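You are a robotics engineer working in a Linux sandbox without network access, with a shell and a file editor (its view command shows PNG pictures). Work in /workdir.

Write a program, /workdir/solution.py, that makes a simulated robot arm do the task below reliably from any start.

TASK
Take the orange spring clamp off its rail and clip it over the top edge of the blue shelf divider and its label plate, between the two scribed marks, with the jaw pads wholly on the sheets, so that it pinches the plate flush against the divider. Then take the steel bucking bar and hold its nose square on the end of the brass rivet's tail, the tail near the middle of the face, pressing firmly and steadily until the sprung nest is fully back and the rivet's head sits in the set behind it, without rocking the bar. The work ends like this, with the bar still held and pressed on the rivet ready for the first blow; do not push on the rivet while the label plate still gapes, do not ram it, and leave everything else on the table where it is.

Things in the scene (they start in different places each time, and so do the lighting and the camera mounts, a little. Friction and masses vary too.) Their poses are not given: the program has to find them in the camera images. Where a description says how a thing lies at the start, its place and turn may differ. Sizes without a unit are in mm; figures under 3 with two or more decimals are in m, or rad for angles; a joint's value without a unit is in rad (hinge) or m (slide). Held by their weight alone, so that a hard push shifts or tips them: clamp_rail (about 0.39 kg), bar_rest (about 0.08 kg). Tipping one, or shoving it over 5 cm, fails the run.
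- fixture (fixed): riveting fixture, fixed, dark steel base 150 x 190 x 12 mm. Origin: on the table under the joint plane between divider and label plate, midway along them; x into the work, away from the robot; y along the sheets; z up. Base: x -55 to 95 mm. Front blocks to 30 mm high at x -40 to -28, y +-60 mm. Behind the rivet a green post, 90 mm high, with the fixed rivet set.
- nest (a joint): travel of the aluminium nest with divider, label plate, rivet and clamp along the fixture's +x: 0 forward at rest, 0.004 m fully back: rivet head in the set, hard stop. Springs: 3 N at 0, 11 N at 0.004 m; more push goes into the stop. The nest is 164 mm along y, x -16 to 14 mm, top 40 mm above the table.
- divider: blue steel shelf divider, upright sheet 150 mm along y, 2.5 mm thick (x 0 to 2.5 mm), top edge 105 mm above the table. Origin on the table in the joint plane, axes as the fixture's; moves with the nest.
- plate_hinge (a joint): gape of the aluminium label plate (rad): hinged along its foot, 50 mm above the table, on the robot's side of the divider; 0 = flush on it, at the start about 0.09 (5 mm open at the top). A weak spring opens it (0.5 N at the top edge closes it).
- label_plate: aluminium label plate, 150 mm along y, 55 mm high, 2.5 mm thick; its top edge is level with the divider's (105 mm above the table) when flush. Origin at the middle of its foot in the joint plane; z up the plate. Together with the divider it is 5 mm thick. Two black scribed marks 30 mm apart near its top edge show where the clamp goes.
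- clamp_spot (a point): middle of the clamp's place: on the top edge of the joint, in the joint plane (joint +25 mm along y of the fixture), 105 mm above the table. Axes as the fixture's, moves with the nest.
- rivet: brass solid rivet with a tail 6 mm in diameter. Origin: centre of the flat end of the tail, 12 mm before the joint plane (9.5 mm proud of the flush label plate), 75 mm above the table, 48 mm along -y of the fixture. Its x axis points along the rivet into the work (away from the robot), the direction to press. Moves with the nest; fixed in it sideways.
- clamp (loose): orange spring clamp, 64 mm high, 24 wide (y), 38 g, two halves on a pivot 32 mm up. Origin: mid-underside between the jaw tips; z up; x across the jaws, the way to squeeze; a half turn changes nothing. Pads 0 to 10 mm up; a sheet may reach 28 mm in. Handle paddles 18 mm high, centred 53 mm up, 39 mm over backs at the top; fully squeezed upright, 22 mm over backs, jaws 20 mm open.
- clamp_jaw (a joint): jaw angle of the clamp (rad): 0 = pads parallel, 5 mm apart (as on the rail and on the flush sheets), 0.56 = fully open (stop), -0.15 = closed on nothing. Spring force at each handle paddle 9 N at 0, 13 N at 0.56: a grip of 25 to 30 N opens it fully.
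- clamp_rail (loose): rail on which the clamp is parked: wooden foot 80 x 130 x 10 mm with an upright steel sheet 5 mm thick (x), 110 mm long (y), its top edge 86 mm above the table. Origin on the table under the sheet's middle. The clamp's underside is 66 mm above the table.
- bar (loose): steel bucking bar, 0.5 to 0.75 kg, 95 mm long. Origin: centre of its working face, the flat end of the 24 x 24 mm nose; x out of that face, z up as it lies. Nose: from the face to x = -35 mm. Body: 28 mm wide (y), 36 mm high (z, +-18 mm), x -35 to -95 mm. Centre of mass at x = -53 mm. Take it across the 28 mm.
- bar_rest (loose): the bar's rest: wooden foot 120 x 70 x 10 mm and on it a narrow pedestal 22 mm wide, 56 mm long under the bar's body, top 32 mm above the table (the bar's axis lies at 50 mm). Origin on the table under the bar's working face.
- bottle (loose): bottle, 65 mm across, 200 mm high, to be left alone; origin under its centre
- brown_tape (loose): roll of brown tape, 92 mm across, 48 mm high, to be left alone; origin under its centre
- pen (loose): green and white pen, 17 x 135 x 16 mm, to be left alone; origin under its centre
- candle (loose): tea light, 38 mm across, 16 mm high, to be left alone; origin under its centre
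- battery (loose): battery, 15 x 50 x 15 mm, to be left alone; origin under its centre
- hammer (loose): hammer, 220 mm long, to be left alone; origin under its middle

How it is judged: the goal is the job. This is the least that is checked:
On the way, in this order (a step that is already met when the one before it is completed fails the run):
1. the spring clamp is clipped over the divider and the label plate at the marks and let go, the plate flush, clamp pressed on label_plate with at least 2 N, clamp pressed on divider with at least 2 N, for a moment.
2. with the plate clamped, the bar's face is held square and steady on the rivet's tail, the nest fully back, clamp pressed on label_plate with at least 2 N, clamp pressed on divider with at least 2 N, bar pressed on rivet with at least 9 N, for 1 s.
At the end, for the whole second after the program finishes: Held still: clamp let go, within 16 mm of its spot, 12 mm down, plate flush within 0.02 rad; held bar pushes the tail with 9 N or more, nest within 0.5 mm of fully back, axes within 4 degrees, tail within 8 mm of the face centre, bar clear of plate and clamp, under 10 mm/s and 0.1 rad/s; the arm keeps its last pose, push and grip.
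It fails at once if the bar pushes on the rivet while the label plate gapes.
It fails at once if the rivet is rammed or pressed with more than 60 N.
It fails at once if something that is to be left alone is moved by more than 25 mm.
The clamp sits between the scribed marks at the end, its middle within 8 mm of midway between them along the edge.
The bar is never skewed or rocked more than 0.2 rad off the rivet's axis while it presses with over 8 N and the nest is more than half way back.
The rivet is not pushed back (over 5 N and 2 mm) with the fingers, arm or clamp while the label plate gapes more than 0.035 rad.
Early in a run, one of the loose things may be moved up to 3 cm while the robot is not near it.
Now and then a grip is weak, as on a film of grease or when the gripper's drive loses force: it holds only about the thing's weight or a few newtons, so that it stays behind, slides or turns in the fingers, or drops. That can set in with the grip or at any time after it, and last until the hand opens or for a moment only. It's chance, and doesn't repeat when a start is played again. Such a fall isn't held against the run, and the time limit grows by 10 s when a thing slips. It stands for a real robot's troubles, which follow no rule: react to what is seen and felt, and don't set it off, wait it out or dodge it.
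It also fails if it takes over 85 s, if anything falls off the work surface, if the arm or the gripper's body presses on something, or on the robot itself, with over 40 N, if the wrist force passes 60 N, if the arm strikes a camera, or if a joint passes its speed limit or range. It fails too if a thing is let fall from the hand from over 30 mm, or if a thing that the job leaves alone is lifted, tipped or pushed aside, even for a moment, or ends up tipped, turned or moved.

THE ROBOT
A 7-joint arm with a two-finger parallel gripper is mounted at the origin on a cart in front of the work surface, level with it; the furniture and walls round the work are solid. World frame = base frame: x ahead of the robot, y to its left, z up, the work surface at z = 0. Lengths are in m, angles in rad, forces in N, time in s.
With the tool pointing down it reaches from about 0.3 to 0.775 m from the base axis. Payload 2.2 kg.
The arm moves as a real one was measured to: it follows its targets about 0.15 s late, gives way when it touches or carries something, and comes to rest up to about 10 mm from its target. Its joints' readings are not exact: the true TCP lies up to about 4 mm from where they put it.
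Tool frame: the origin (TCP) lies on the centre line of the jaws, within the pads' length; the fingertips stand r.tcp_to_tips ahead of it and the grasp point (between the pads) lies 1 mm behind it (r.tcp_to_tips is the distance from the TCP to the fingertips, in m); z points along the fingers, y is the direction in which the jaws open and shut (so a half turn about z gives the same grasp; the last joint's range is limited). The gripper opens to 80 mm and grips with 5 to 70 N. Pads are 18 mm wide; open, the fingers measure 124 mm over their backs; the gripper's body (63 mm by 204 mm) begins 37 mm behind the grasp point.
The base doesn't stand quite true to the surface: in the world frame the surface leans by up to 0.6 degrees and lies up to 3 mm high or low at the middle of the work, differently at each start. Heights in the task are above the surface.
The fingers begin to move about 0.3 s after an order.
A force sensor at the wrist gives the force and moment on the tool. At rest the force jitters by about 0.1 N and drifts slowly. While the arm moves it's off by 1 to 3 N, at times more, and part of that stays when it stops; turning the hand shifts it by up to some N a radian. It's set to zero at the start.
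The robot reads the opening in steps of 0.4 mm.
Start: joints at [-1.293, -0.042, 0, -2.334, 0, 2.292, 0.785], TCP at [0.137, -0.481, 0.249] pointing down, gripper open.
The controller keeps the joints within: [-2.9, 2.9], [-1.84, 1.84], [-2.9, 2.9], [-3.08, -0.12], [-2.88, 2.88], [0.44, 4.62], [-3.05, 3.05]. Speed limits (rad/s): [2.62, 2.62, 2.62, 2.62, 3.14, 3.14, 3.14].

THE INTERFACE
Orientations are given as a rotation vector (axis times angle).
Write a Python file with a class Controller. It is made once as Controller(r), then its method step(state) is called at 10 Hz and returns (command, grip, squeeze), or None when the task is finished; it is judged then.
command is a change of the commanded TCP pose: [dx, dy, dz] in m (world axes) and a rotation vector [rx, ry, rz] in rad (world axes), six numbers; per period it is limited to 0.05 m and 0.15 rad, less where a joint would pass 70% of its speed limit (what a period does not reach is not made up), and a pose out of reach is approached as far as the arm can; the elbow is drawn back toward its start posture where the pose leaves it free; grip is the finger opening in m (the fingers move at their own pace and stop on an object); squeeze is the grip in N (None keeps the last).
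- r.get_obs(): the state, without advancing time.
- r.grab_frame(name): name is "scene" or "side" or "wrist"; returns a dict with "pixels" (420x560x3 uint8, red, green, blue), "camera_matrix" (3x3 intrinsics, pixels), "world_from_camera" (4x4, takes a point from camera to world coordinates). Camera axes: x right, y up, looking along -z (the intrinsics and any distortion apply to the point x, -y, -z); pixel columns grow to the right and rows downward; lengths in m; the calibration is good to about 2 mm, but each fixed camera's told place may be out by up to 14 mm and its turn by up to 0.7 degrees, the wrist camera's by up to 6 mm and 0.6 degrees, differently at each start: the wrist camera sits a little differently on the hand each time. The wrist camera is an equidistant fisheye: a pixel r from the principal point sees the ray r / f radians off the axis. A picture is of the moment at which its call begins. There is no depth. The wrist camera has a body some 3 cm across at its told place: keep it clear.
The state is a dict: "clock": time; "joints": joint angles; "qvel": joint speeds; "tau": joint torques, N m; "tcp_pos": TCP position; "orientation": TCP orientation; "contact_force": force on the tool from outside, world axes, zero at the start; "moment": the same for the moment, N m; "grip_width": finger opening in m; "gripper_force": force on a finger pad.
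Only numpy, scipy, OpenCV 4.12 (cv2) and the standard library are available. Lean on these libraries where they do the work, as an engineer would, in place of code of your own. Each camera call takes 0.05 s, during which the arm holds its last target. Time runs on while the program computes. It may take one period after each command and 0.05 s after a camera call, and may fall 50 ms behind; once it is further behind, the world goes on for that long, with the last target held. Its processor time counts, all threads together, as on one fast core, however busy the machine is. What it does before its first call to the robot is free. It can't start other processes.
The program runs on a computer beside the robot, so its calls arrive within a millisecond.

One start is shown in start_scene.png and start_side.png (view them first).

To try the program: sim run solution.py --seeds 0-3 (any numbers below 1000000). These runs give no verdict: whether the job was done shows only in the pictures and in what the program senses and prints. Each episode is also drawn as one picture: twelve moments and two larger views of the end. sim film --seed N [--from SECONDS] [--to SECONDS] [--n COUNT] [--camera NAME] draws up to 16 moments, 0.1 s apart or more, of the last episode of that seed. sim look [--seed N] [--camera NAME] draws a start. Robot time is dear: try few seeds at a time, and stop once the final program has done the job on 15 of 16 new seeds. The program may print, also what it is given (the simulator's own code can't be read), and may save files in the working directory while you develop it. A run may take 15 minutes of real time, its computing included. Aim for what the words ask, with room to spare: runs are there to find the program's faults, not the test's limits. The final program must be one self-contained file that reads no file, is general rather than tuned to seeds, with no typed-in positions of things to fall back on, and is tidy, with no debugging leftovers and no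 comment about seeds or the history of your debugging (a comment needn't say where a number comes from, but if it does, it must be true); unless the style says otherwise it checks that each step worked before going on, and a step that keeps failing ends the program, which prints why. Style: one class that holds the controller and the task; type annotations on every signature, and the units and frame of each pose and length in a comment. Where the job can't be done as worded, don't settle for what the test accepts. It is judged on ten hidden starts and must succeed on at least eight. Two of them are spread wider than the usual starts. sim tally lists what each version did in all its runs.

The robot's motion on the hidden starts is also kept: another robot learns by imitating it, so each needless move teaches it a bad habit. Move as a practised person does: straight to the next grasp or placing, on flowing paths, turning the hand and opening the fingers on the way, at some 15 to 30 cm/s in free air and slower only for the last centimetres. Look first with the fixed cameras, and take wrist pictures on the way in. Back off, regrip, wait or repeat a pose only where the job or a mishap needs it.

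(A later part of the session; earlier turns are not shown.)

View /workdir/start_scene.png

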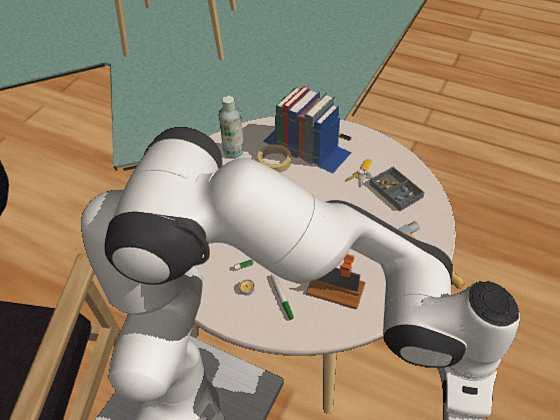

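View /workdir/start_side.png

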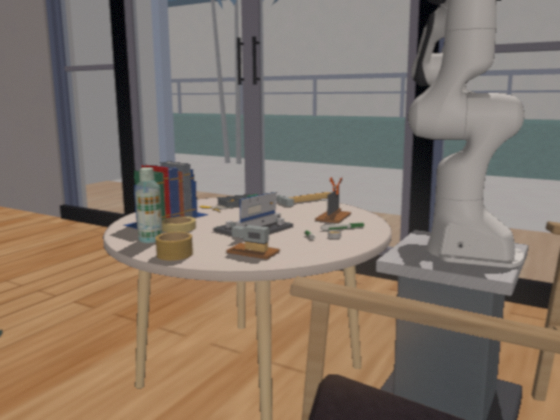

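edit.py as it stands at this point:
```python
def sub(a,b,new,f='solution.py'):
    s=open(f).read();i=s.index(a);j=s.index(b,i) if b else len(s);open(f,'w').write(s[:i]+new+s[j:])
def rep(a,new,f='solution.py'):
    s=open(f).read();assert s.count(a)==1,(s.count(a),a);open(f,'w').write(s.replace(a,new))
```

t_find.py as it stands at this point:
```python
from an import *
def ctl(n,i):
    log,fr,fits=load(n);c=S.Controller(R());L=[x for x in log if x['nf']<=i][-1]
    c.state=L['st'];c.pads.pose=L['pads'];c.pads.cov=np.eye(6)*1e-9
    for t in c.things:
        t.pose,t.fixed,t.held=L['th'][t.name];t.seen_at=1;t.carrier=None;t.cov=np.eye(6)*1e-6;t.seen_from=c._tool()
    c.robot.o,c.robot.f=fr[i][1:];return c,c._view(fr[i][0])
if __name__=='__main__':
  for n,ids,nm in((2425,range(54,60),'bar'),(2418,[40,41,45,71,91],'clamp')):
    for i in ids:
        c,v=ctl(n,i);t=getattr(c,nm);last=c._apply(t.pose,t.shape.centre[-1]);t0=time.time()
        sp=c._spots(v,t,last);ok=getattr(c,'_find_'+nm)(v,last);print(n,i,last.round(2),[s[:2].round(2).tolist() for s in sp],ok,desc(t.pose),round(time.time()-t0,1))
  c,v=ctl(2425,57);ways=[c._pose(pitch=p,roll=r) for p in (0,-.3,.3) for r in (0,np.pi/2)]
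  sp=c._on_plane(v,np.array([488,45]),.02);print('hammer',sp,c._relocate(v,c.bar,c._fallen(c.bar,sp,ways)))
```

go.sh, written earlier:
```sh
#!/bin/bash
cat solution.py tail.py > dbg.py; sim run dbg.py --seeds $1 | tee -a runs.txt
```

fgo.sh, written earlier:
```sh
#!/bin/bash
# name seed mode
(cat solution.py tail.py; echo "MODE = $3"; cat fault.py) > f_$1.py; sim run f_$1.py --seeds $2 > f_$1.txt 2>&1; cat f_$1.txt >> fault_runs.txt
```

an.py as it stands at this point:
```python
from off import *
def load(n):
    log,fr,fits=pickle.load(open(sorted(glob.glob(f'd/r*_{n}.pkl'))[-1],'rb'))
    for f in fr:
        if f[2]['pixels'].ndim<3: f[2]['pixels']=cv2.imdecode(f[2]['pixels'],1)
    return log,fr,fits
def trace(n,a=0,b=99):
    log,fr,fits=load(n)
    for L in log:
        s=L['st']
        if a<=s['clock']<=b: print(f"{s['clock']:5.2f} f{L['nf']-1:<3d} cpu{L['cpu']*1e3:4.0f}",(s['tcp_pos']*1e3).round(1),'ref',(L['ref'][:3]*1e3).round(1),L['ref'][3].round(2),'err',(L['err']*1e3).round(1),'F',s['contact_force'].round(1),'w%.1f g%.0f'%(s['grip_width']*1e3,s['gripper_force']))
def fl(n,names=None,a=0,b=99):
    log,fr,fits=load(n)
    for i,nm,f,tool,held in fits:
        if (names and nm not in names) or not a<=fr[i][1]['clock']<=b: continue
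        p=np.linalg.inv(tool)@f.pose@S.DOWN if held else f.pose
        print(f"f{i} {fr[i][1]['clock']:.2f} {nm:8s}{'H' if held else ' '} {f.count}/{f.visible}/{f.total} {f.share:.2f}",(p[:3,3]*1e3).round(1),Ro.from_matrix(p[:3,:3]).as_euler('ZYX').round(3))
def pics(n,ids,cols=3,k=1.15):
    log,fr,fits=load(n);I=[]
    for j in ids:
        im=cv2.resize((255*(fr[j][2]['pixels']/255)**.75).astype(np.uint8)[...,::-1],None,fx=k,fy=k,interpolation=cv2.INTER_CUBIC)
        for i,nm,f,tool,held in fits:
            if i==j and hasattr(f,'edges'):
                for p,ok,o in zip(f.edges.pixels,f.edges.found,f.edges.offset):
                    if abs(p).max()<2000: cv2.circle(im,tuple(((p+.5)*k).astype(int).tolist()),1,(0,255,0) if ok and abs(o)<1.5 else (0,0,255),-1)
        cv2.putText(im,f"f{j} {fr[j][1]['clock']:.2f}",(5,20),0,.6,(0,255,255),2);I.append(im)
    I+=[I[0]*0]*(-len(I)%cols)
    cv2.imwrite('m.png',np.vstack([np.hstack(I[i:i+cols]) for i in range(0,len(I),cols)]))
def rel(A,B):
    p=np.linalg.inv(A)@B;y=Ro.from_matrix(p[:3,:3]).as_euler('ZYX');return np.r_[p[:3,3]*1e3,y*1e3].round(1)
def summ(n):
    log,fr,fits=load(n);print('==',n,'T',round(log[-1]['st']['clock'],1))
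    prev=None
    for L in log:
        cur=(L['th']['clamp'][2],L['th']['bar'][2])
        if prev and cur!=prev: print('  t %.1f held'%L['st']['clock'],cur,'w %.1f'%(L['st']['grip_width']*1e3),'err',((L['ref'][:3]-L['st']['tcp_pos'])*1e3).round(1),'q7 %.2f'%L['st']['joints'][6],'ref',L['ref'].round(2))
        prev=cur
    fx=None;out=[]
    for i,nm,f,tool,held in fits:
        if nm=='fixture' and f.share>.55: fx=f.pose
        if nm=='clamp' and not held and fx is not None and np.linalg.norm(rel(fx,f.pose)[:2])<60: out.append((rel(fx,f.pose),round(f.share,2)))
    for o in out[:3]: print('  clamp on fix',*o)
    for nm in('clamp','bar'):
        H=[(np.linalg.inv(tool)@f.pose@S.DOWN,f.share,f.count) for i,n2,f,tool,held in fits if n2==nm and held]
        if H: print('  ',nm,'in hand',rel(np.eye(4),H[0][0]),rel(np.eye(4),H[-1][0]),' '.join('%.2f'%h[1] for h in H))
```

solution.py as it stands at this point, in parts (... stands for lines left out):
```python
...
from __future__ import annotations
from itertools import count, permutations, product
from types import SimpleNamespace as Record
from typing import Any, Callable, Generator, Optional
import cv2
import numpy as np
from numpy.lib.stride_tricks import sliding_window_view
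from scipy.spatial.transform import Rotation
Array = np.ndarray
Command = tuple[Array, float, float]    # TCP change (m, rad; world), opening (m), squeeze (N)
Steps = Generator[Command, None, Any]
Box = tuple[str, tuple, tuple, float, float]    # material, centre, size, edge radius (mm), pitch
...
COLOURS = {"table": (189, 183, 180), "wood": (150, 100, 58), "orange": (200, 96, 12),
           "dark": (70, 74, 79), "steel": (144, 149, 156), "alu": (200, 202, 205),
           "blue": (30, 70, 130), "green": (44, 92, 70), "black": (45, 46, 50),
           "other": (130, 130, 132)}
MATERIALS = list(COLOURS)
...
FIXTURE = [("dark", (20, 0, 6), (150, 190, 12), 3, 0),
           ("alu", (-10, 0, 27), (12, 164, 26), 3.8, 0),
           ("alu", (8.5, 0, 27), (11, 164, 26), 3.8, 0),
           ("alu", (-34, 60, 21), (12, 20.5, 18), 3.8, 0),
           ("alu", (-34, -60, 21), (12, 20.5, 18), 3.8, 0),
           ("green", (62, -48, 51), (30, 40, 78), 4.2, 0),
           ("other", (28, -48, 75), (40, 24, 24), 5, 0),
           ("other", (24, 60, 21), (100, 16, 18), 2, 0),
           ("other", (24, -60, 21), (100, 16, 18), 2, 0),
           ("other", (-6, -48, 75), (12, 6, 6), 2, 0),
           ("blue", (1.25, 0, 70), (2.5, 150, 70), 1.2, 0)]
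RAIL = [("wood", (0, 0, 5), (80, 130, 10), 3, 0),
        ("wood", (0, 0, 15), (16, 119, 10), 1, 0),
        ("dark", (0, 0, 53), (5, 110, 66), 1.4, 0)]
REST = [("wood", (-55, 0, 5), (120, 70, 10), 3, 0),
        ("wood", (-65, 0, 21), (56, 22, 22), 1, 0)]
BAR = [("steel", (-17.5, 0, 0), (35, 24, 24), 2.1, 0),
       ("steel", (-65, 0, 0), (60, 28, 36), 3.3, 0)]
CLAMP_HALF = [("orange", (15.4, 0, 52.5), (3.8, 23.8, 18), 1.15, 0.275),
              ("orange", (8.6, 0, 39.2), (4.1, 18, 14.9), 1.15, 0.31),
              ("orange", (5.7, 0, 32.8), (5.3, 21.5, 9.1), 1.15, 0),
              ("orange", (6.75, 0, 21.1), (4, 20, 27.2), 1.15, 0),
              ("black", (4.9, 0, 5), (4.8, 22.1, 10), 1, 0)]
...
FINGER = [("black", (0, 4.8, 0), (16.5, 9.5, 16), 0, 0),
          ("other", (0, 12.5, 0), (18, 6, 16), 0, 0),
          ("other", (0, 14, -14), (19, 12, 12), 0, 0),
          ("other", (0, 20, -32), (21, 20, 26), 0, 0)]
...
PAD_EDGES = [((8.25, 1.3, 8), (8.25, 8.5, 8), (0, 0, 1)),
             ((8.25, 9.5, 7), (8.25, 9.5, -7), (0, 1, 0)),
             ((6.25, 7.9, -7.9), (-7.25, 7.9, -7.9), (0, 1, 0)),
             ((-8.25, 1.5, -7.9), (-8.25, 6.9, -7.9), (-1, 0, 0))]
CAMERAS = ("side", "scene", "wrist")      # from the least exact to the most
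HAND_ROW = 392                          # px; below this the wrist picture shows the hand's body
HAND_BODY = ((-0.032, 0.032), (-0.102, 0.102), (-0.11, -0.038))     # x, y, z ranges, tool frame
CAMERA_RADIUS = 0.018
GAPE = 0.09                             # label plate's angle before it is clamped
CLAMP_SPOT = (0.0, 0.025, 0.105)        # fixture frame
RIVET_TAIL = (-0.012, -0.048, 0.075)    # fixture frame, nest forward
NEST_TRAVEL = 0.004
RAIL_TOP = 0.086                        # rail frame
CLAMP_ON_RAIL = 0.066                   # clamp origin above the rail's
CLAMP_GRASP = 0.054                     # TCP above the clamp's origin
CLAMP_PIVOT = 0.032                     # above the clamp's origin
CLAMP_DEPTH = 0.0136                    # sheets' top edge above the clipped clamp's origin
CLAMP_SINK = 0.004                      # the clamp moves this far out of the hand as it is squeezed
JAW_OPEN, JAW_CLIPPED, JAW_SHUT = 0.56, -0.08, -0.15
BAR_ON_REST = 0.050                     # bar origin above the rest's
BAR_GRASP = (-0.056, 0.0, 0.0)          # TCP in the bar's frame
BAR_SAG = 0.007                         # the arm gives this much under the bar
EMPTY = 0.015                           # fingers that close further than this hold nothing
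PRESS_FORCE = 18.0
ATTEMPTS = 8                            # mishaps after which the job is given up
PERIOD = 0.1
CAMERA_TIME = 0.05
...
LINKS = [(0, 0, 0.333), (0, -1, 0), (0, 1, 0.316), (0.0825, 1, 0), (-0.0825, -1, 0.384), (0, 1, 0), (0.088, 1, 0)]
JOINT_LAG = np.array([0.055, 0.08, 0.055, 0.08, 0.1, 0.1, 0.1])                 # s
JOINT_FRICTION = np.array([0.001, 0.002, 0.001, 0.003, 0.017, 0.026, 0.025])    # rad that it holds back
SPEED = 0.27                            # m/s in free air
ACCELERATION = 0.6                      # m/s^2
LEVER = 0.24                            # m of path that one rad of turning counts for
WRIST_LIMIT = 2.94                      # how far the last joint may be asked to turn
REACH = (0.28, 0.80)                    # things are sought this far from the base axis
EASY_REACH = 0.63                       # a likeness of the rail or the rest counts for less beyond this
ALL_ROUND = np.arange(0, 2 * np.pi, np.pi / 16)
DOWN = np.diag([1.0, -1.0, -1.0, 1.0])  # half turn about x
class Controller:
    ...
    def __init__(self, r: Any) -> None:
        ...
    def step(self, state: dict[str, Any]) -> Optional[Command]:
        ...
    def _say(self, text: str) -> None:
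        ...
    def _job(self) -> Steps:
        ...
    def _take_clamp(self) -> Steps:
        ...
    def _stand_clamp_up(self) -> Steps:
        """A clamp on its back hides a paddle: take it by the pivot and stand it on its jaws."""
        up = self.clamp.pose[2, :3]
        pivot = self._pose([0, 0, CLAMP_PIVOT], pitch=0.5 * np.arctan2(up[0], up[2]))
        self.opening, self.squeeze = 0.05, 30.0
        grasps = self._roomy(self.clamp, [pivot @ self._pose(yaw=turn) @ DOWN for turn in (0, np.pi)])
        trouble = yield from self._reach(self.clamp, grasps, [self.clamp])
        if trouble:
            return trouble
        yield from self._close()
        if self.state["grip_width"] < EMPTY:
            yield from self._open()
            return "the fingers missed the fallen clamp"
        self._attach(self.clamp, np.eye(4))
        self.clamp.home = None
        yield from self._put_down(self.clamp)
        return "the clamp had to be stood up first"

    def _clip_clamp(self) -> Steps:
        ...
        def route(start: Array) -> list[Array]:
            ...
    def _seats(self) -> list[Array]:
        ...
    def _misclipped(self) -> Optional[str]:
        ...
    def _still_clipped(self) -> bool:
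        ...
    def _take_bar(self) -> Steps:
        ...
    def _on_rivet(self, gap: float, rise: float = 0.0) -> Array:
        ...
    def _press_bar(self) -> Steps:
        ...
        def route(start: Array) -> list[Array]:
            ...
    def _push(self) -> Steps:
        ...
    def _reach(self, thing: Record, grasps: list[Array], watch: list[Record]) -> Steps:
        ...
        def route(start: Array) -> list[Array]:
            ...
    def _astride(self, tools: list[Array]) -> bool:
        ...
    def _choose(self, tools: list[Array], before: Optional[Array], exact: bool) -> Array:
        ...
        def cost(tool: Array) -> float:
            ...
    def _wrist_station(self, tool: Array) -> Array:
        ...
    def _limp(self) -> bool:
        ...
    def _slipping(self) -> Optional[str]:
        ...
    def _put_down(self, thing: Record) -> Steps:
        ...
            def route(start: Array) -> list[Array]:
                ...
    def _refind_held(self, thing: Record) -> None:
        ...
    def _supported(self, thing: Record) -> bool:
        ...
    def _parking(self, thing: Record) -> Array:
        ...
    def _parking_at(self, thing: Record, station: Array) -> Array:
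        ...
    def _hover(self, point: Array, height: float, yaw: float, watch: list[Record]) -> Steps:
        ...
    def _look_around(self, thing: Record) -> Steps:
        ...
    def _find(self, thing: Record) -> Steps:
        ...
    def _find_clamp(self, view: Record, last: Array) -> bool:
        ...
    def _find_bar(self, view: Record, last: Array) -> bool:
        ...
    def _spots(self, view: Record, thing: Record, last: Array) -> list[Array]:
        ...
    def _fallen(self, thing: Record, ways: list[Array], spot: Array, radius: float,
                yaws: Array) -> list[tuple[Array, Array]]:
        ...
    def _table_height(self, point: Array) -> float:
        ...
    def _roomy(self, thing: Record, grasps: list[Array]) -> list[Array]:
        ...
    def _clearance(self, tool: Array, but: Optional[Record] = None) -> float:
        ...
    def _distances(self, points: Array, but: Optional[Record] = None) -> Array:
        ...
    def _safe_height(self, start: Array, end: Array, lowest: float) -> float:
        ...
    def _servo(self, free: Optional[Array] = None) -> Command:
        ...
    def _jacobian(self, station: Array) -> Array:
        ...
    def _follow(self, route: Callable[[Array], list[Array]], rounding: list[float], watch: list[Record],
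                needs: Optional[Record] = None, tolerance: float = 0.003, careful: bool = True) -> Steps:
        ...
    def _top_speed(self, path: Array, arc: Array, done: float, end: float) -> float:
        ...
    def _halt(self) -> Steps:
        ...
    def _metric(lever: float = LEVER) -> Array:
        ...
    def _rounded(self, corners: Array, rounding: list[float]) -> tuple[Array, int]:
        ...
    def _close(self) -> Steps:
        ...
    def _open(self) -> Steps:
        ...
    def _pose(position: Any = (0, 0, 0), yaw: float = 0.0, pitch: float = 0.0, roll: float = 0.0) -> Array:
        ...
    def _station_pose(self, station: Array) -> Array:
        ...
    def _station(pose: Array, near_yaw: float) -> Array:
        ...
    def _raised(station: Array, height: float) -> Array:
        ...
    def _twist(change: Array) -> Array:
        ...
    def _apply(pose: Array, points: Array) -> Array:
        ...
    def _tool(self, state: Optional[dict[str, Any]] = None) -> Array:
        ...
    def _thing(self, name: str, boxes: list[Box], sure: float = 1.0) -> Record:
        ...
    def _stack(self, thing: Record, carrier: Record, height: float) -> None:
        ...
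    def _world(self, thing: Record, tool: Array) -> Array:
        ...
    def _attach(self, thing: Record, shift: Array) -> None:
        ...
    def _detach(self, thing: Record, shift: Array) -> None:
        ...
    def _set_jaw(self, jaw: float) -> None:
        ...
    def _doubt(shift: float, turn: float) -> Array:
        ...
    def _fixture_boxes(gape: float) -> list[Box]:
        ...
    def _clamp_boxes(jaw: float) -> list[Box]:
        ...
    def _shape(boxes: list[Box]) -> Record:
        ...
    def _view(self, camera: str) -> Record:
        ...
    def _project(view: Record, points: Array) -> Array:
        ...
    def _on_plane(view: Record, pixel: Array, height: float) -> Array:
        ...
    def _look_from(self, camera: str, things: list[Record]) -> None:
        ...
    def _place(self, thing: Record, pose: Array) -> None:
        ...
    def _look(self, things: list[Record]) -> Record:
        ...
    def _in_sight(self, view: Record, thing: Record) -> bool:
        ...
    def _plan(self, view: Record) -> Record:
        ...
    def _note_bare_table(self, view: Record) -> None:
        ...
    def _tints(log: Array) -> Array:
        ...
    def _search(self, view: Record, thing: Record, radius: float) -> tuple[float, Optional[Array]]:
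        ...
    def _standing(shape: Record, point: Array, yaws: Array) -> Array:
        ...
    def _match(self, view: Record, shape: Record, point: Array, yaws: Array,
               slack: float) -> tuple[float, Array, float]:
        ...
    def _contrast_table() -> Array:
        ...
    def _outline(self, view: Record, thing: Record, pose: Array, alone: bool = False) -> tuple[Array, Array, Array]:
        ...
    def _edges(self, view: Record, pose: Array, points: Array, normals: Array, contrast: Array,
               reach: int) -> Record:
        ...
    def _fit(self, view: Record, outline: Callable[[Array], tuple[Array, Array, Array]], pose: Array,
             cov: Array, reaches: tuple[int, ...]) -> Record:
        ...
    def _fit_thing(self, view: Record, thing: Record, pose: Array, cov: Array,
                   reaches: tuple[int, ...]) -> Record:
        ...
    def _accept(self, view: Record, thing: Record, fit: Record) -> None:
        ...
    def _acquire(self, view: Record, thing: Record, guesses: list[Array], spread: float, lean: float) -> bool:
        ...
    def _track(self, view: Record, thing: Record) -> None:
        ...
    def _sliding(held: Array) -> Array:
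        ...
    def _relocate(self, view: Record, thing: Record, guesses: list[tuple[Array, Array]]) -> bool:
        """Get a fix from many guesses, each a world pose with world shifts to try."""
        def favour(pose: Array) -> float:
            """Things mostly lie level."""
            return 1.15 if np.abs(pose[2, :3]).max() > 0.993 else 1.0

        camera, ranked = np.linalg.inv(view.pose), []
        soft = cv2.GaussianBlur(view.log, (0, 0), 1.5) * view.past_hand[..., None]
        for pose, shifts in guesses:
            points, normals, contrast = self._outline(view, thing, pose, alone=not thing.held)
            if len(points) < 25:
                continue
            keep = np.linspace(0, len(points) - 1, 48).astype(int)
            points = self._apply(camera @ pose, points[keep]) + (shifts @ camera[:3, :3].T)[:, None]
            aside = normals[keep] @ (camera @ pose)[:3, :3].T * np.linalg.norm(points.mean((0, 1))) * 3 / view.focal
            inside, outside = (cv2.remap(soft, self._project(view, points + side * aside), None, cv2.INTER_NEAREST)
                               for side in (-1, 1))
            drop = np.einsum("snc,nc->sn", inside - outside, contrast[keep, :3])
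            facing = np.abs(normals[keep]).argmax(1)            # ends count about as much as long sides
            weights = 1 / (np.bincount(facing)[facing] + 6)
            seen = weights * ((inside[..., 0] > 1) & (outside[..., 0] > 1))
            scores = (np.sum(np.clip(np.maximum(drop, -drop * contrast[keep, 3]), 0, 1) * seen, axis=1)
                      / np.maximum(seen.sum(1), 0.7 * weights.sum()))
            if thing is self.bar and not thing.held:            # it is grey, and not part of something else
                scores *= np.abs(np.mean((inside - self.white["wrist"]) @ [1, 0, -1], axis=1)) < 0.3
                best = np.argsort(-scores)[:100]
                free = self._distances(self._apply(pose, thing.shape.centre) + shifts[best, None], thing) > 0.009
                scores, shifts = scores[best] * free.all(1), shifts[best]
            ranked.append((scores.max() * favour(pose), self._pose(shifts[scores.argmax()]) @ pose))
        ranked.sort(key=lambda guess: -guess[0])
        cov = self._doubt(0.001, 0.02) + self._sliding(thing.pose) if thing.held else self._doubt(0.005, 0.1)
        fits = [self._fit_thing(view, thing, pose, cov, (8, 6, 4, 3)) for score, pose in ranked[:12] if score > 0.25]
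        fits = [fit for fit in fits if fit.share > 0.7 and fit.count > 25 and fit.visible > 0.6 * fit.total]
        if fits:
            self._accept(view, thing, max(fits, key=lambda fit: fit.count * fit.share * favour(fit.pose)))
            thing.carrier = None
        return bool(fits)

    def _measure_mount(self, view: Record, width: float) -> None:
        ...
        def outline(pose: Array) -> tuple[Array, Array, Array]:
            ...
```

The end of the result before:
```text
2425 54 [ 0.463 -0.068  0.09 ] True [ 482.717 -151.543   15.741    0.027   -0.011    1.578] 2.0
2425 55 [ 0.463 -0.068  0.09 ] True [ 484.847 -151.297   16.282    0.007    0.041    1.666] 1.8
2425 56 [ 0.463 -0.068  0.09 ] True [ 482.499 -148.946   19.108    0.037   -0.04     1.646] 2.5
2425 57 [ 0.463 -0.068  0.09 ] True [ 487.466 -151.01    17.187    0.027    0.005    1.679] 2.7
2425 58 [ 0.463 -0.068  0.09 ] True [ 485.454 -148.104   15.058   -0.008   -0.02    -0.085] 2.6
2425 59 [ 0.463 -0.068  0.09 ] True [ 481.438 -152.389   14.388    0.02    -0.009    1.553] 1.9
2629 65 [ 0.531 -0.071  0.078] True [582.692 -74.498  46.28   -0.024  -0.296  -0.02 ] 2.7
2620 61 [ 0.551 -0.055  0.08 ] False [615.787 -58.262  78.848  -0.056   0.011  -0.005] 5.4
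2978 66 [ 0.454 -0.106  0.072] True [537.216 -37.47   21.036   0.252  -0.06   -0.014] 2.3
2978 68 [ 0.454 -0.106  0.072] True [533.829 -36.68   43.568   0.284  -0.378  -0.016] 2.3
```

```bash
cd /workdir && export OMP_NUM_THREADS=1; python - <<'EOF'
from edit import *
rep('fit.share > 0.7 and fit.count > 25 and','fit.share > 0.66 and fit.count > 35 and')
from t_find import *
n,i=2620,61
c,v=ctl(n,i);t=c.bar;c.bar.pose=[L for L in load(n)[0] if L['st']['clock']<21.8][-1]['th']['bar'][0]
o=c._fit_thing
def f(*a):
    x=o(*a)
    if x.share>.5: print(round(x.share,2),x.count,x.visible,x.total,desc(x.pose))
    return x
c._fit_thing=f
print(c._find_bar(v,c._apply(t.pose,t.shape.centre[-1])))
EOF
./fgo.sh b 23 "('clamp',16,'drop')" & ./fgo.sh a 26 "('bar',6,'drop')" & ./fgo.sh c 27 "('clamp',7,'drop')" & wait; cat f_[abc].txt; sim tally | tail -4
```

```text
0.56 29 52 105 [554.291 175.292  44.562   0.228   0.066  -0.004]
0.61 57 93 93 [594.935 -41.957  17.217   0.12   -0.015   1.587]
0.59 63 107 107 [596.439 -42.879  45.086   0.113  -0.278   1.559]
0.61 53 87 87 [502.795 -59.065  21.076  -2.979  -0.057  -0.033]
0.63 57 91 91 [594.944 -41.825  16.699   0.122  -0.007   1.587]
False
seed 26: ran (32.07 s, 1.17 s of it while the program computed)
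  peaks (forces smoothed over 0.04 s; joint_speed as a share of its limit): {'wrist_N': 18.4, 'joint_speed': 0.29}
  printed:
     11.2 s  The clamp is on, -0.5 mm along the edge and 14.8 mm down from its spot.
    FAULT ('bar', 6, 'drop') 17.26
     20.1 s  Trying again: the grip on the bar gave way.
     30.6 s  The bar is on the rivet: 19 N, 3.4 mm back, 0.8 mm off centre, 0.9 degrees off square.
    log d/r22706_3141.pkl
seed 26 drawn, picture: /workdir/pics/film_40_26.png
1 run
seed 23: ran (58.71 s, 1.41 s of it while the program computed)
  peaks (forces smoothed over 0.04 s; joint_speed as a share of its limit): {'wrist_N': 20.02, 'joint_speed': 0.64}
  printed:
    FAULT ('clamp', 16, 'drop') 7.15
     11.6 s  Trying again: the grip on the clamp gave way.
     21.4 s  Trying again: the clamp had to be stood up first.
     26.6 s  Trying again: the wrist camera does not find the clamp.
     36.1 s  Trying again: the clamp had to be stood up first.
     46.3 s  The clamp is on, -0.3 mm along the edge and 14.2 mm down from its spot.
     57.1 s  The bar is on the rivet: 19 N, 4.6 mm back, 2.4 mm off centre, 1.2 degrees off square.
    log d/r22783_3145.pkl
seed 23 drawn, picture: /workdir/pics/film_41_23.png
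1 run
seed 27: ran (34.05 s, 0.75 s of it while the program computed)
  peaks (forces smoothed over 0.04 s; joint_speed as a share of its limit): {'wrist_N': 18.67, 'joint_speed': 0.64}
  printed:
    FAULT ('clamp', 7, 'drop') 5.8
      8.5 s  Trying again: the grip on the clamp gave way.
     20.3 s  The clamp is on, +0.2 mm along the edge and 13.6 mm down from its spot.
     32.3 s  The bar is on the rivet: 18 N, 4.3 mm back, 1.6 mm off centre, 1.0 degrees off square.
    log d/r22662_3137.pkl
seed 27 drawn, picture: /workdir/pics/film_39_27.png
1 run
version 25, f_c.py: 1 runs, on seeds 27; peak wrist force 19 N, highest fall 113 mm, largest shift of a thing to be left alone 3 mm
version 26, f_a.py: 1 runs, on seeds 26; peak wrist force 18 N, highest fall 40 mm, largest shift of a thing to be left alone 2 mm
version 27, f_b.py: 1 runs, on seeds 23; peak wrist force 20 N, highest fall 4 mm, largest shift of a thing to be left alone 42 mm
The program as it stands hasn't run.
```

```bash
cd /workdir && export OMP_NUM_THREADS=1; python -c "
from an import *
def ids(n,ts):
    log,fr,fits=load(n);T=np.array([f[1]['clock'] if f[0]=='wrist' else -9 for f in fr]);return [int(abs(T-t).argmin()) for t in ts]
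pics(3145,ids(3145,[13,17,18.5,19.5,20.3,21.4,22.5,24,28,31,33.5,36.1]),4,.8); summ(3145)" | cut -c1-200
```

View /workdir/m.png

```text
== 3145 T 57.1
  t 5.0 held (True, False) w 21.5 err [-0.3  0.1  6.4] q7 1.77 ref [ 0.49 -0.28  0.13 -1.44  0.    0.  ]
  t 11.6 held (False, False) w 56.7 err [ 2.2  0.4 11.7] q7 2.53 ref [ 0.48 -0.03  0.06 -1.73 -0.01 -0.01]
  t 17.4 held (True, False) w 24.9 err [ 0.3 -0.6  7.7] q7 1.11 ref [ 0.46 -0.03  0.02 -0.16 -0.64  0.  ]
  t 21.4 held (False, False) w 57.1 err [-0.3  0.4  5.3] q7 0.76 ref [ 0.42 -0.11  0.04 -0.16  0.6  -0.01]
  t 32.1 held (True, False) w 24.9 err [-0.3 -0.4  5.6] q7 -2.40 ref [ 0.46 -0.12  0.02  2.98 -0.64  0.02]
  t 36.1 held (False, False) w 57.1 err [-0.1  0.5  6.9] q7 -2.61 ref [ 0.46 -0.12  0.04  2.98  0.6  -0.03]
  t 41.4 held (True, False) w 21.9 err [-0.9  0.6  2.5] q7 -1.57 ref [ 0.46 -0.12  0.06  1.44  0.01 -0.01]
  t 46.3 held (False, False) w 55.9 err [-0.6  0.3  6.9] q7 -1.20 ref [ 0.6  -0.03  0.16  1.4   0.03 -0.08]
  t 51.2 held (False, True) w 27.6 err [-0.3 -0.1  6.2] q7 0.62 ref [ 0.47  0.22  0.06 -0.12  0.   -0.01]
  clamp on fix [  2.9  41.5 104.5 -14.2   1.9   8.4] 0.17
  clamp on fix [   4.8   50.2  106.3  -67.2 -101.8  893.7] 0.18
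  clamp on fix [   3.5   12.5  103.7  -71.3    7.9 -131.2] 0.2
   clamp in hand [   -0.8    -0.2    57.9 -1570.5     7.8    -1.8] [   1.3   -4.1   59.5 1564.8  -67.5   29. ] 0.92 0.90 0.90 0.88 0.91 0.92 0.90 0.86 0.91 0.92 0.99 0.99 0.99 0.99 0.68 0.99 0.99 0.32
   bar in hand [55.7  0.3  0.1 -0.7 -2.8  0.6] [55.6  0.2  0.1 -0.8 -2.2  0. ] 0.96 0.96 0.90 0.91 0.98 0.98 0.98 0.98 0.83 0.79 0.77 0.70 0.79 0.76 0.73 0.91 0.87 0.84 0.84 0.81
```

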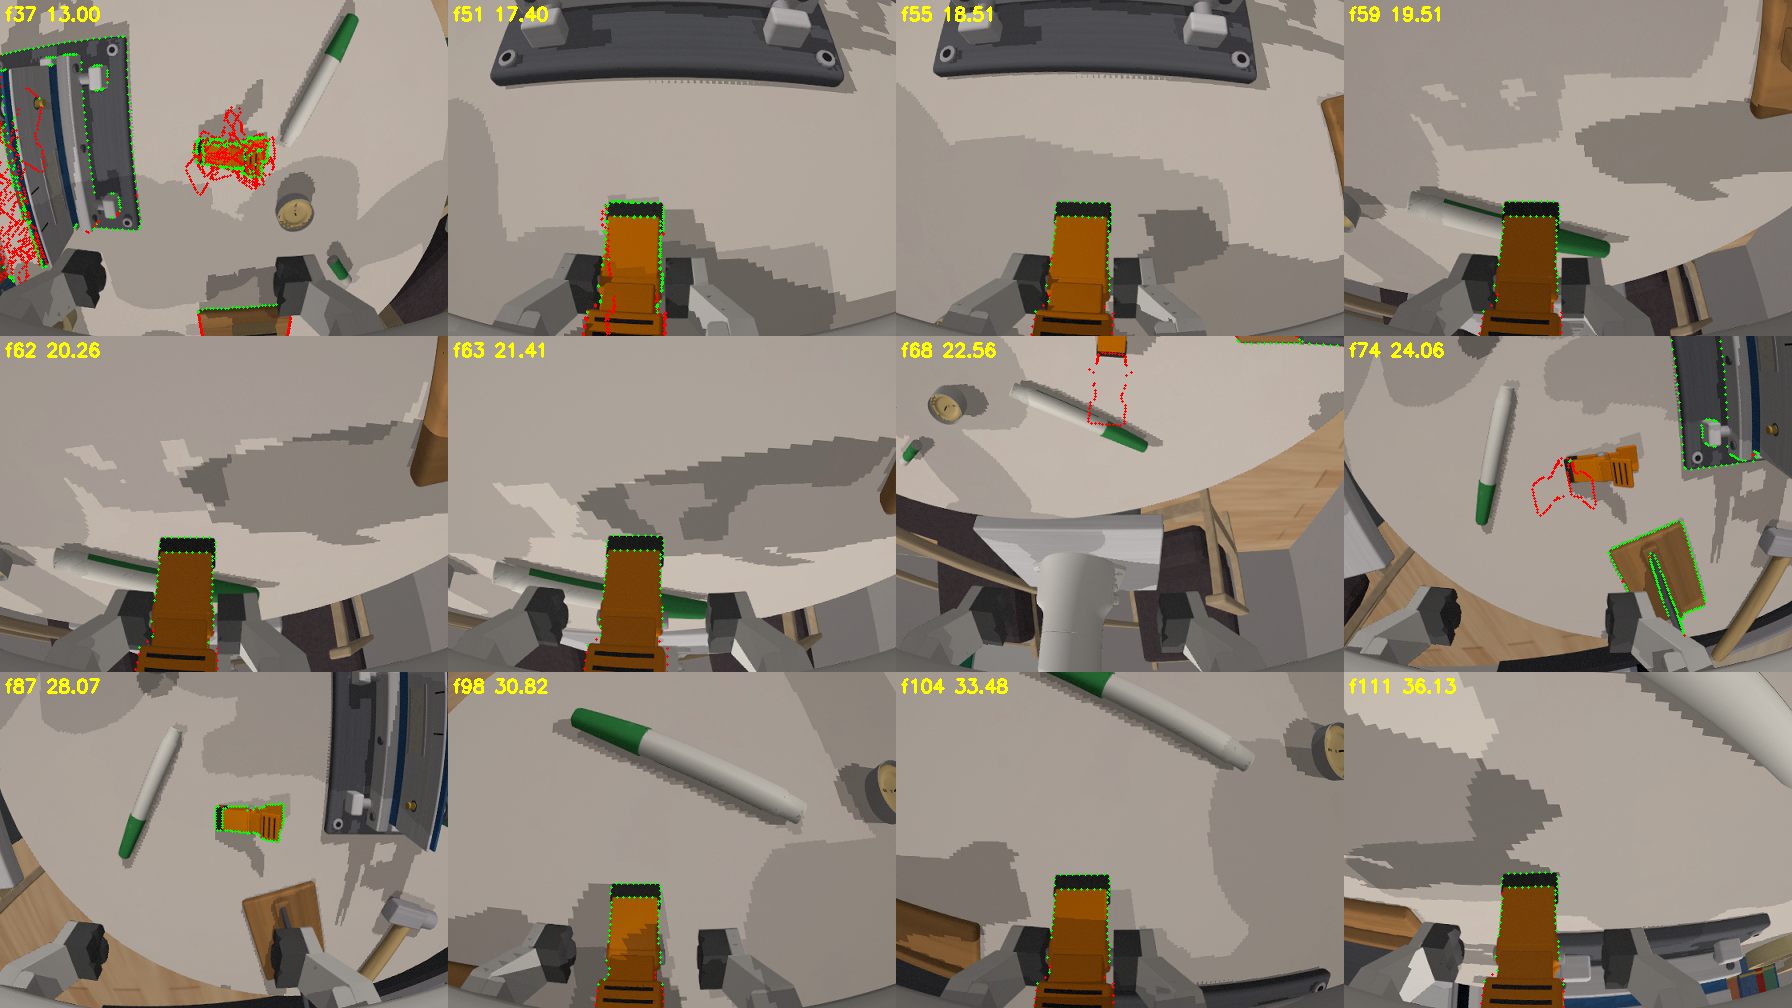

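```bash
cd /workdir && export OMP_NUM_THREADS=1; python - <<'EOF'
from edit import *
rep('CLAMP_PIVOT = 0.032                     # above the clamp\'s origin','CLAMP_WAIST = 0.040                     # likewise, when it is taken across its width')
rep('pivot = self._pose([0, 0, CLAMP_PIVOT], pitch','waist = self._pose([0, 0, CLAMP_WAIST], pitch')
rep('[pivot @ self._pose(yaw=turn)','[waist @ self._pose(yaw=turn)')
rep('take it by the pivot and','take it by the waist and')
EOF
cat > prof.py <<'EOF'
from an import *
def prof(ns):
    I=[]
    for n in ns:
        log=pickle.load(open(sorted(glob.glob(f'd/r*_{n}.pkl'))[-1],'rb'))[0]
        t=np.array([L['st']['clock'] for L in log]);P=np.array([L['st']['tcp_pos'] for L in log]);w=np.array([L['st']['grip_width'] for L in log]);y=np.array([L['ref'][3] for L in log])
        v=np.r_[0,np.linalg.norm(np.diff(P,axis=0),axis=1)/np.diff(t)]
        im=np.full((260,1500,3),255,np.uint8)
        for s in range(0,26): cv2.line(im,(s*44,0),(s*44,260),(225,225,225))
        for s in (0,.1,.2,.3): cv2.line(im,(0,int(250-s*700)),(1140,int(250-s*700)),(200,200,200))
        for val,col in((v,(0,0,255)),(P[:,2],(255,0,0)),(w,(0,150,0)),(.17+y*.05,(150,0,150))):
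            cv2.polylines(im,[np.c_[t*44,250-val*700].astype(np.int32)],0,col,1,cv2.LINE_AA)
        cv2.polylines(im,[np.c_[1320-P[:,1]*350,290-P[:,0]*400].astype(np.int32)],0,(0,0,0),1,cv2.LINE_AA)
        cv2.putText(im,str(n),(5,15),0,.5,(0,0,0));I.append(im)
    cv2.imwrite('m.png',np.vstack(I))
prof(sys.argv[1:])
EOF
python prof.py 2279 2277 2283 3141
```

View /workdir/m.png

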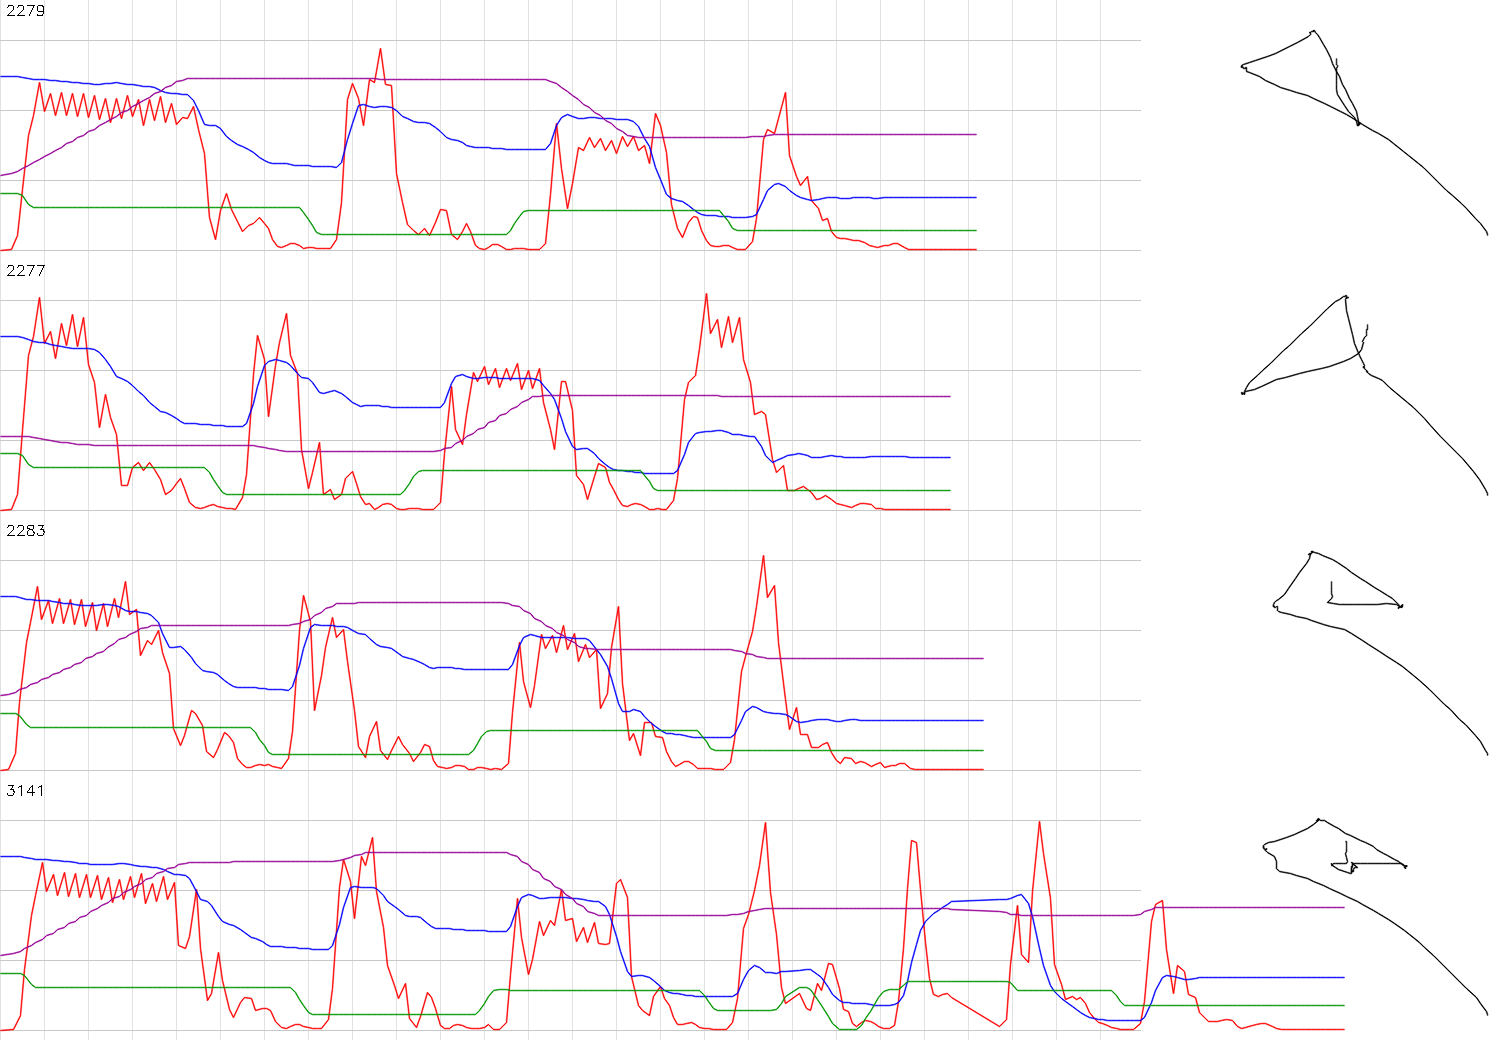

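```bash
cd /workdir && cat tune.py dyn.py
```

```text
from dyn import *
import solution as S
from multiprocessing import Pool
class Arm:
    def __init__(s,scale=1.,seed=0):
        x=np.load('dyn.npy');x[14:21]+=np.log(scale);s.p=unpack(x[None]);s.q=Q0[None].copy();s.v=s.q*0;s.z=s.q*0;s.qd=Q0.copy();s.T=kin(Q0)[0];s.t=0;s.buf=[Q0]*12;s.F=np.zeros(6);s.tr=[];s.b0=s.p.b.copy();s.run(.5,s.qd)
    def run(s,T,q1):
        n=round(T/DT)
        for i in range(n):
            if i%10==0: E,J,M=kin(s.q[0]);m=mats(s.p,J,M);s.p.b=s.b0+J.T@s.F
            s.buf.append(s.qd+(q1-s.qd)*i/n);s.q,s.v,s.z=adv(s.p,m,s.q,s.v,s.z,s.buf.pop(0))
        s.qd=q1;s.t+=T
    def get_obs(s):
        E=kin(s.q[0])[0];return dict(clock=s.t,joints=s.q[0],qvel=s.v[0],tcp_pos=E[:3,3],orientation=Ro.from_matrix(E[:3,:3]).as_rotvec(),contact_force=s.F[:3],grip_width=.05)
    def cmd(s,c):
        s.T[:3,3]+=c[:3];s.T[:3,:3]=Ro.from_rotvec(c[3:]).as_matrix()@s.T[:3,:3]
        J=kin(s.qd)[1];N=np.eye(7)-np.linalg.pinv(J)@J;s.run(.1,ik(s.T,s.qd+.04*N@(Q0-s.qd)))
class C(S.Controller):
    def _look(s,w): s.robot.run(.05,s.robot.qd)
    def _servo(s,free=None):
        P=s.P;st=s.robot.get_obs();q=st['joints'];J=kin(q)[1]
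        m=s._station(s._tool(st),s.reference[3]);cy,sy=np.cos(m[3]),np.sin(m[3])
        B=np.eye(6);B[3:,3:]=[[0,0,1],[-sy,cy,0],[cy,sy,0]];J=B@J
        tau=np.array([P['t1'],P['t2'],P['t1'],P['t4'],P['t5'],P['t5'],P['t5']])
        if not hasattr(s,'h'): s.h=[s.reference.copy()]*2;s.sg=np.zeros(7)
        s.error=s.h[-1]*(1-P['d'])+s.h[-2]*P['d']-m-J@(tau*st['qvel'])
        g=P['ki']/(1+(s.speed/P['v0'])**2)
        dq=np.linalg.pinv(J)@(s.reference-s.h[-1]+s.error*P['es'])
        s.sg+=(np.sign(dq)-s.sg)*(1-np.exp(-abs(dq)/P['sq']))
        ff=J@(s.sg*np.array([P['f1'],P['f2'],P['f1'],P['f4'],P['f5'],P['f6'],P['f7']]))
        s.trim=s.trim+g*s.error;s.h=[s.h[-1],s.reference.copy()]
        ch=s.reference+(s.reference-s.h[-2])*P['ld']+s.trim+ff+P['kp']*s.error-s.commanded
        ch/=max(1.0,np.linalg.norm(ch[:3])/0.045,np.linalg.norm(ch[3:])/0.14)
        b,a=s._station_pose(s.commanded),s._station_pose(s.commanded+ch);s.commanded=s.commanded+ch
        return np.r_[ch[:3],Ro.from_matrix(a[:3,:3]@b[:3,:3].T).as_rotvec()],0,0
def trial(P,cls=C,verbose=False,scales=(1.,1.)):
    cost=0;rows=[]
    for sc,(cl,fx,br) in zip(scales,[((.413,-.138,-1.1),(.548,.092,-1.78),(.445,.3,-.37)),((.5,.24,1.4),(.6,-.03,1.6),(.44,-.22,.2))]):
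        a=Arm(sc);c=CTL[cls];c.robot=a;c.P=P;c.state=a.get_obs();c.trim=np.zeros(6);c.speed=0
        if hasattr(c,'h'): del c.h
        c.reference=c._station(c._tool(),0);c.commanded=c.reference.copy();c.expected=c.reference.copy()
        if cls is not C: c.reset()
        st=lambda p,z:np.array([p[0],p[1],z,p[2],0,0]);R=c._raised
        for k in range(4):
            s0=c.reference.copy();g=[st(cl,.12),st(fx,.147),st(br,.052),np.array([fx[0]-.07,fx[1]-.06,.075,0,0,0])][k];bk=lambda d,h:g+[-d,0,h,0,0,0]
            W,rd=[([R(g,.11),g],[.07]),([R(s0,.09),R(g,.065),g],[.045,.035]),([R(s0,.05),R(g,.13),g],[.025,.08]),([R(s0,.06),bk(.051,.02),bk(.024,0),g],[.04,.04,.012])][k]
            if k==3: a.F[2]=-6;
            if k==3: c.trim[2]+=.004
            t0=a.t;lat=[];E=[]
            for o in c._follow(lambda:W,rd,[1]):
                a.cmd(o[0]);c.state=a.get_obs();e=c._station(c._tool(),g[3])-g;ax=0 if k==3 else 2
                e[:3]+=.04*np.array([0,0,0]);E.append(e)
                if np.linalg.norm(e[:3])<.02: lat.append(np.linalg.norm(np.delete(e[:3],ax)))
            T=a.t-t0;hold=[]
            for i in range(8):
                a.cmd(c._servo()[0]);c.state=a.get_obs();e=c._station(c._tool(),g[3])-g;E.append(e);hold.append(np.linalg.norm(e*c._metric(.08)))
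            rows.append((T,max(lat+[0.] if lat else [.03])*1e3,np.mean(hold[2:])*1e3,max(hold[2:])*1e3))
            if verbose>1: print((np.array(E[-24:])*1e3).round(1))
    rows=np.array(rows)
    if verbose: print(rows.round(2))
    return (rows@[1,.3,1,1]).mean()
CTL={C:C(None)}
P0=dict(t1=.08,t2=.12,t4=.15,t5=.09,d=.5,ki=.25,v0=.15,es=0.01,sq=.002,f1=.002,f2=.006,f4=.006,f5=.015,f6=.02,f7=.012,kp=.05,ld=.1)
def obj(x): return trial(dict(zip(P0,np.array(list(P0.values()))*np.exp(x))),scales=(1.15,.85))
if __name__=='__main__':
    print(trial(P0,verbose=1));print(trial(dict(P0,f1=0,f2=0,f4=0,f5=0,f6=0,f7=0),verbose=1))
    rng=np.random.default_rng(0);mu=np.zeros(len(P0));sd=np.ones(len(P0))*.5
    with Pool(4) as pool:
        for it in range(16):
            X=mu+sd*rng.normal(size=(48,len(mu)));y=np.array(pool.map(obj,X));el=X[np.argsort(y)[:10]];sd=.6*sd+.4*np.sqrt(((el-mu)**2).mean(0));mu=el.mean(0);print(it,y.min(),np.median(y),flush=True)
    P=dict(zip(P0,(np.array(list(P0.values()))*np.exp(mu)).round(4).tolist()));print(P,sd);trial(P,verbose=1)
from arm import *
import an
DH=[(0,.333,0),(0,0,-1),(0,.316,1),(.0825,0,1),(-.0825,.384,-1),(0,0,1),(.088,0,1)]
MS=[4.97,.647,3.23,3.59,1.23,1.67,.736+.8];CM=[(.004,.002,-.048),(-.003,-.029,.003),(.028,.039,-.067),(-.053,.104,.027),(-.012,.041,-.038),(.06,-.014,-.01),(.003,0,.105)]
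IN=[(.70,.71,.009),(.008,.028,.026),(.037,.036,.011),(.026,.02,.028),(.036,.029,.009),(.002,.004,.005),(.018,.016,.008)]
def kin(q):
    T=np.eye(4);Ts=[]
    for (a,d,al),t in zip(DH,q):
        c,s=np.cos(t),np.sin(t);ca,sa=(1,0) if al==0 else (0,al)
        T=T@np.array([[c,-s,0,a],[s*ca,c*ca,-sa,-d*sa],[s*sa,c*sa,ca,d*ca],[0,0,0,1]]);Ts.append(T)
    Ts=np.array(Ts);z=Ts[:,:3,2];o=Ts[:,:3,3];M=np.zeros((7,7));G=[]
    for i in range(7):
        c=Ts[i,:3,:3]@CM[i]+o[i];Jv=np.cross(z,c-o).T;Jv[:,i+1:]=0;Jw=z.T.copy();Jw[:,i+1:]=0;R=Ts[i,:3,:3]
        M+=MS[i]*Jv.T@Jv+Jw.T@R@np.diag(IN[i])@R.T@Jw
    E=T@TIP;return E,np.r_[np.cross(z,E[:3,3]-o).T,z.T],M
TIP=se3([0,0,.2112,0,0,-np.pi/4])
def diff(A,B): return np.r_[A[:3,3]-B[:3,3],Ro.from_matrix(A[:3,:3]@B[:3,:3].T).as_rotvec()]
def ik(T,q):
    for _ in range(4):
        E,J,_=kin(q);q=q+np.linalg.pinv(J)@diff(T,E)
    return q
Q0=np.array([-1.293,-0.042,0,-2.334,0,2.292,0.785])
DT=.005
def prep(sts,os_):
    t=np.array([s['clock'] for s in sts]);Q=np.array([s['joints'] for s in sts]);T=kin(Q0)[0];qi=lambda x:np.array([np.interp(x,t,c) for c in Q.T])
    kt=[0];kq=[Q0]
    for k in range(len(t)-1):
        T=T.copy();T[:3,3]+=os_[k][0][:3];T[:3,:3]=Ro.from_rotvec(os_[k][0][3:]).as_matrix()@T[:3,:3]
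        kt+=[t[k+1]-.1,t[k+1]];kq+=[kq[-1],ik(T,qi(t[k+1]+.15))]
    tt=np.arange(0,t[-1]+.02,DT);K=[kin(qi(x)) for x in tt[::4]]
    return NS(t=t,Q=Q,kt=np.array(kt)+np.arange(len(kt))*1e-7,kq=np.array(kq),tt=tt,J=np.array([k[1] for k in K]),M=np.array([k[2] for k in K]),Jm=np.array([kin(q)[1] for q in Q]))
def unpack(X):
    e=np.exp(X);return NS(Kq=e[:,:7]*[40,30,50,25,35,25,10],D=e[:,7:14]*[4,6,5,5,3,2,1],f=e[:,14:21]*.5,Kx=np.repeat(e[:,21:23]*[400,15],3,1),Dx=np.repeat(e[:,23:25]*[37,2],3,1),arm=e[:,25]*.1,delay=X[:,26]*.05,b=X[:,27:34]*.3,sig=e[:,34]*.001,ramp=X[:,35])
def mats(p,J,M):
    I=np.eye(7);K=p.Kq[:,:,None]*I+np.einsum('ij,pi,ik->pjk',J,p.Kx,J);D=p.D[:,:,None]*I+np.einsum('ij,pi,ik->pjk',J,p.Dx,J);M=M+p.arm[:,None,None]*I
    return K,D,M,np.linalg.inv(M+DT*D+DT*DT*K)
def adv(p,m,q,v,z,qd):
    K,D,M,A=m;mv=lambda a,b:(a@b[...,None])[...,0]
    v=mv(A,mv(M,v)+DT*(mv(K,qd-q)-p.f*z+p.b));d=v*DT/p.sig[:,None]
    return q+v*DT,v,z+(np.sign(d)-z)*(1-np.exp(-abs(d)))
def simu(X,d):
    p=unpack(X);P=len(X);q=np.tile(d.Q[0],(P,1));v=q*0;z=q*0;out=[]
    QD=np.stack([np.stack([np.interp(d.tt-dl,d.kt,c) for c in d.kq.T],1) for dl in p.delay],1)
    for i in range(len(d.tt)):
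        if i%4==0: m=mats(p,d.J[i//4],d.M[i//4])
        out.append(q);q,v,z=adv(p,m,q,v,z,QD[i])
    e=np.array(out)[np.round(d.t/DT).astype(int)]-d.Q[:,None]
    return np.einsum('nij,npj->pni',d.Jm,e)*[1,1,1,.2,.2,.2]*1e3
if __name__=='__main__':
    log,_=pickle.load(open('d/ex2.pkl','rb'));D=[prep([l[0] for l in log],[l[3] for l in log])]
    log=[l for l in an.load(1546)[0] if l['st']['clock']<13];D.append(prep([l['st'] for l in log],[l['o'] for l in log]))
    F=lambda X:np.hstack([simu(X,d).reshape(len(X),-1) for d in D]+[X*1.])
    def jc(x): Y=F(np.vstack([x,x+np.eye(36)*1e-3]));return (Y[1:]-Y[0]).T/1e-3
    r=least_squares(lambda x:F(x[None])[0],np.zeros(36),jc,loss='soft_l1',max_nfev=25)
    print(unpack(r.x[None]));np.save('dyn.npy',r.x)
    for d in D: print(np.sqrt((simu(r.x[None],d)[0]**2).mean(0)))
```

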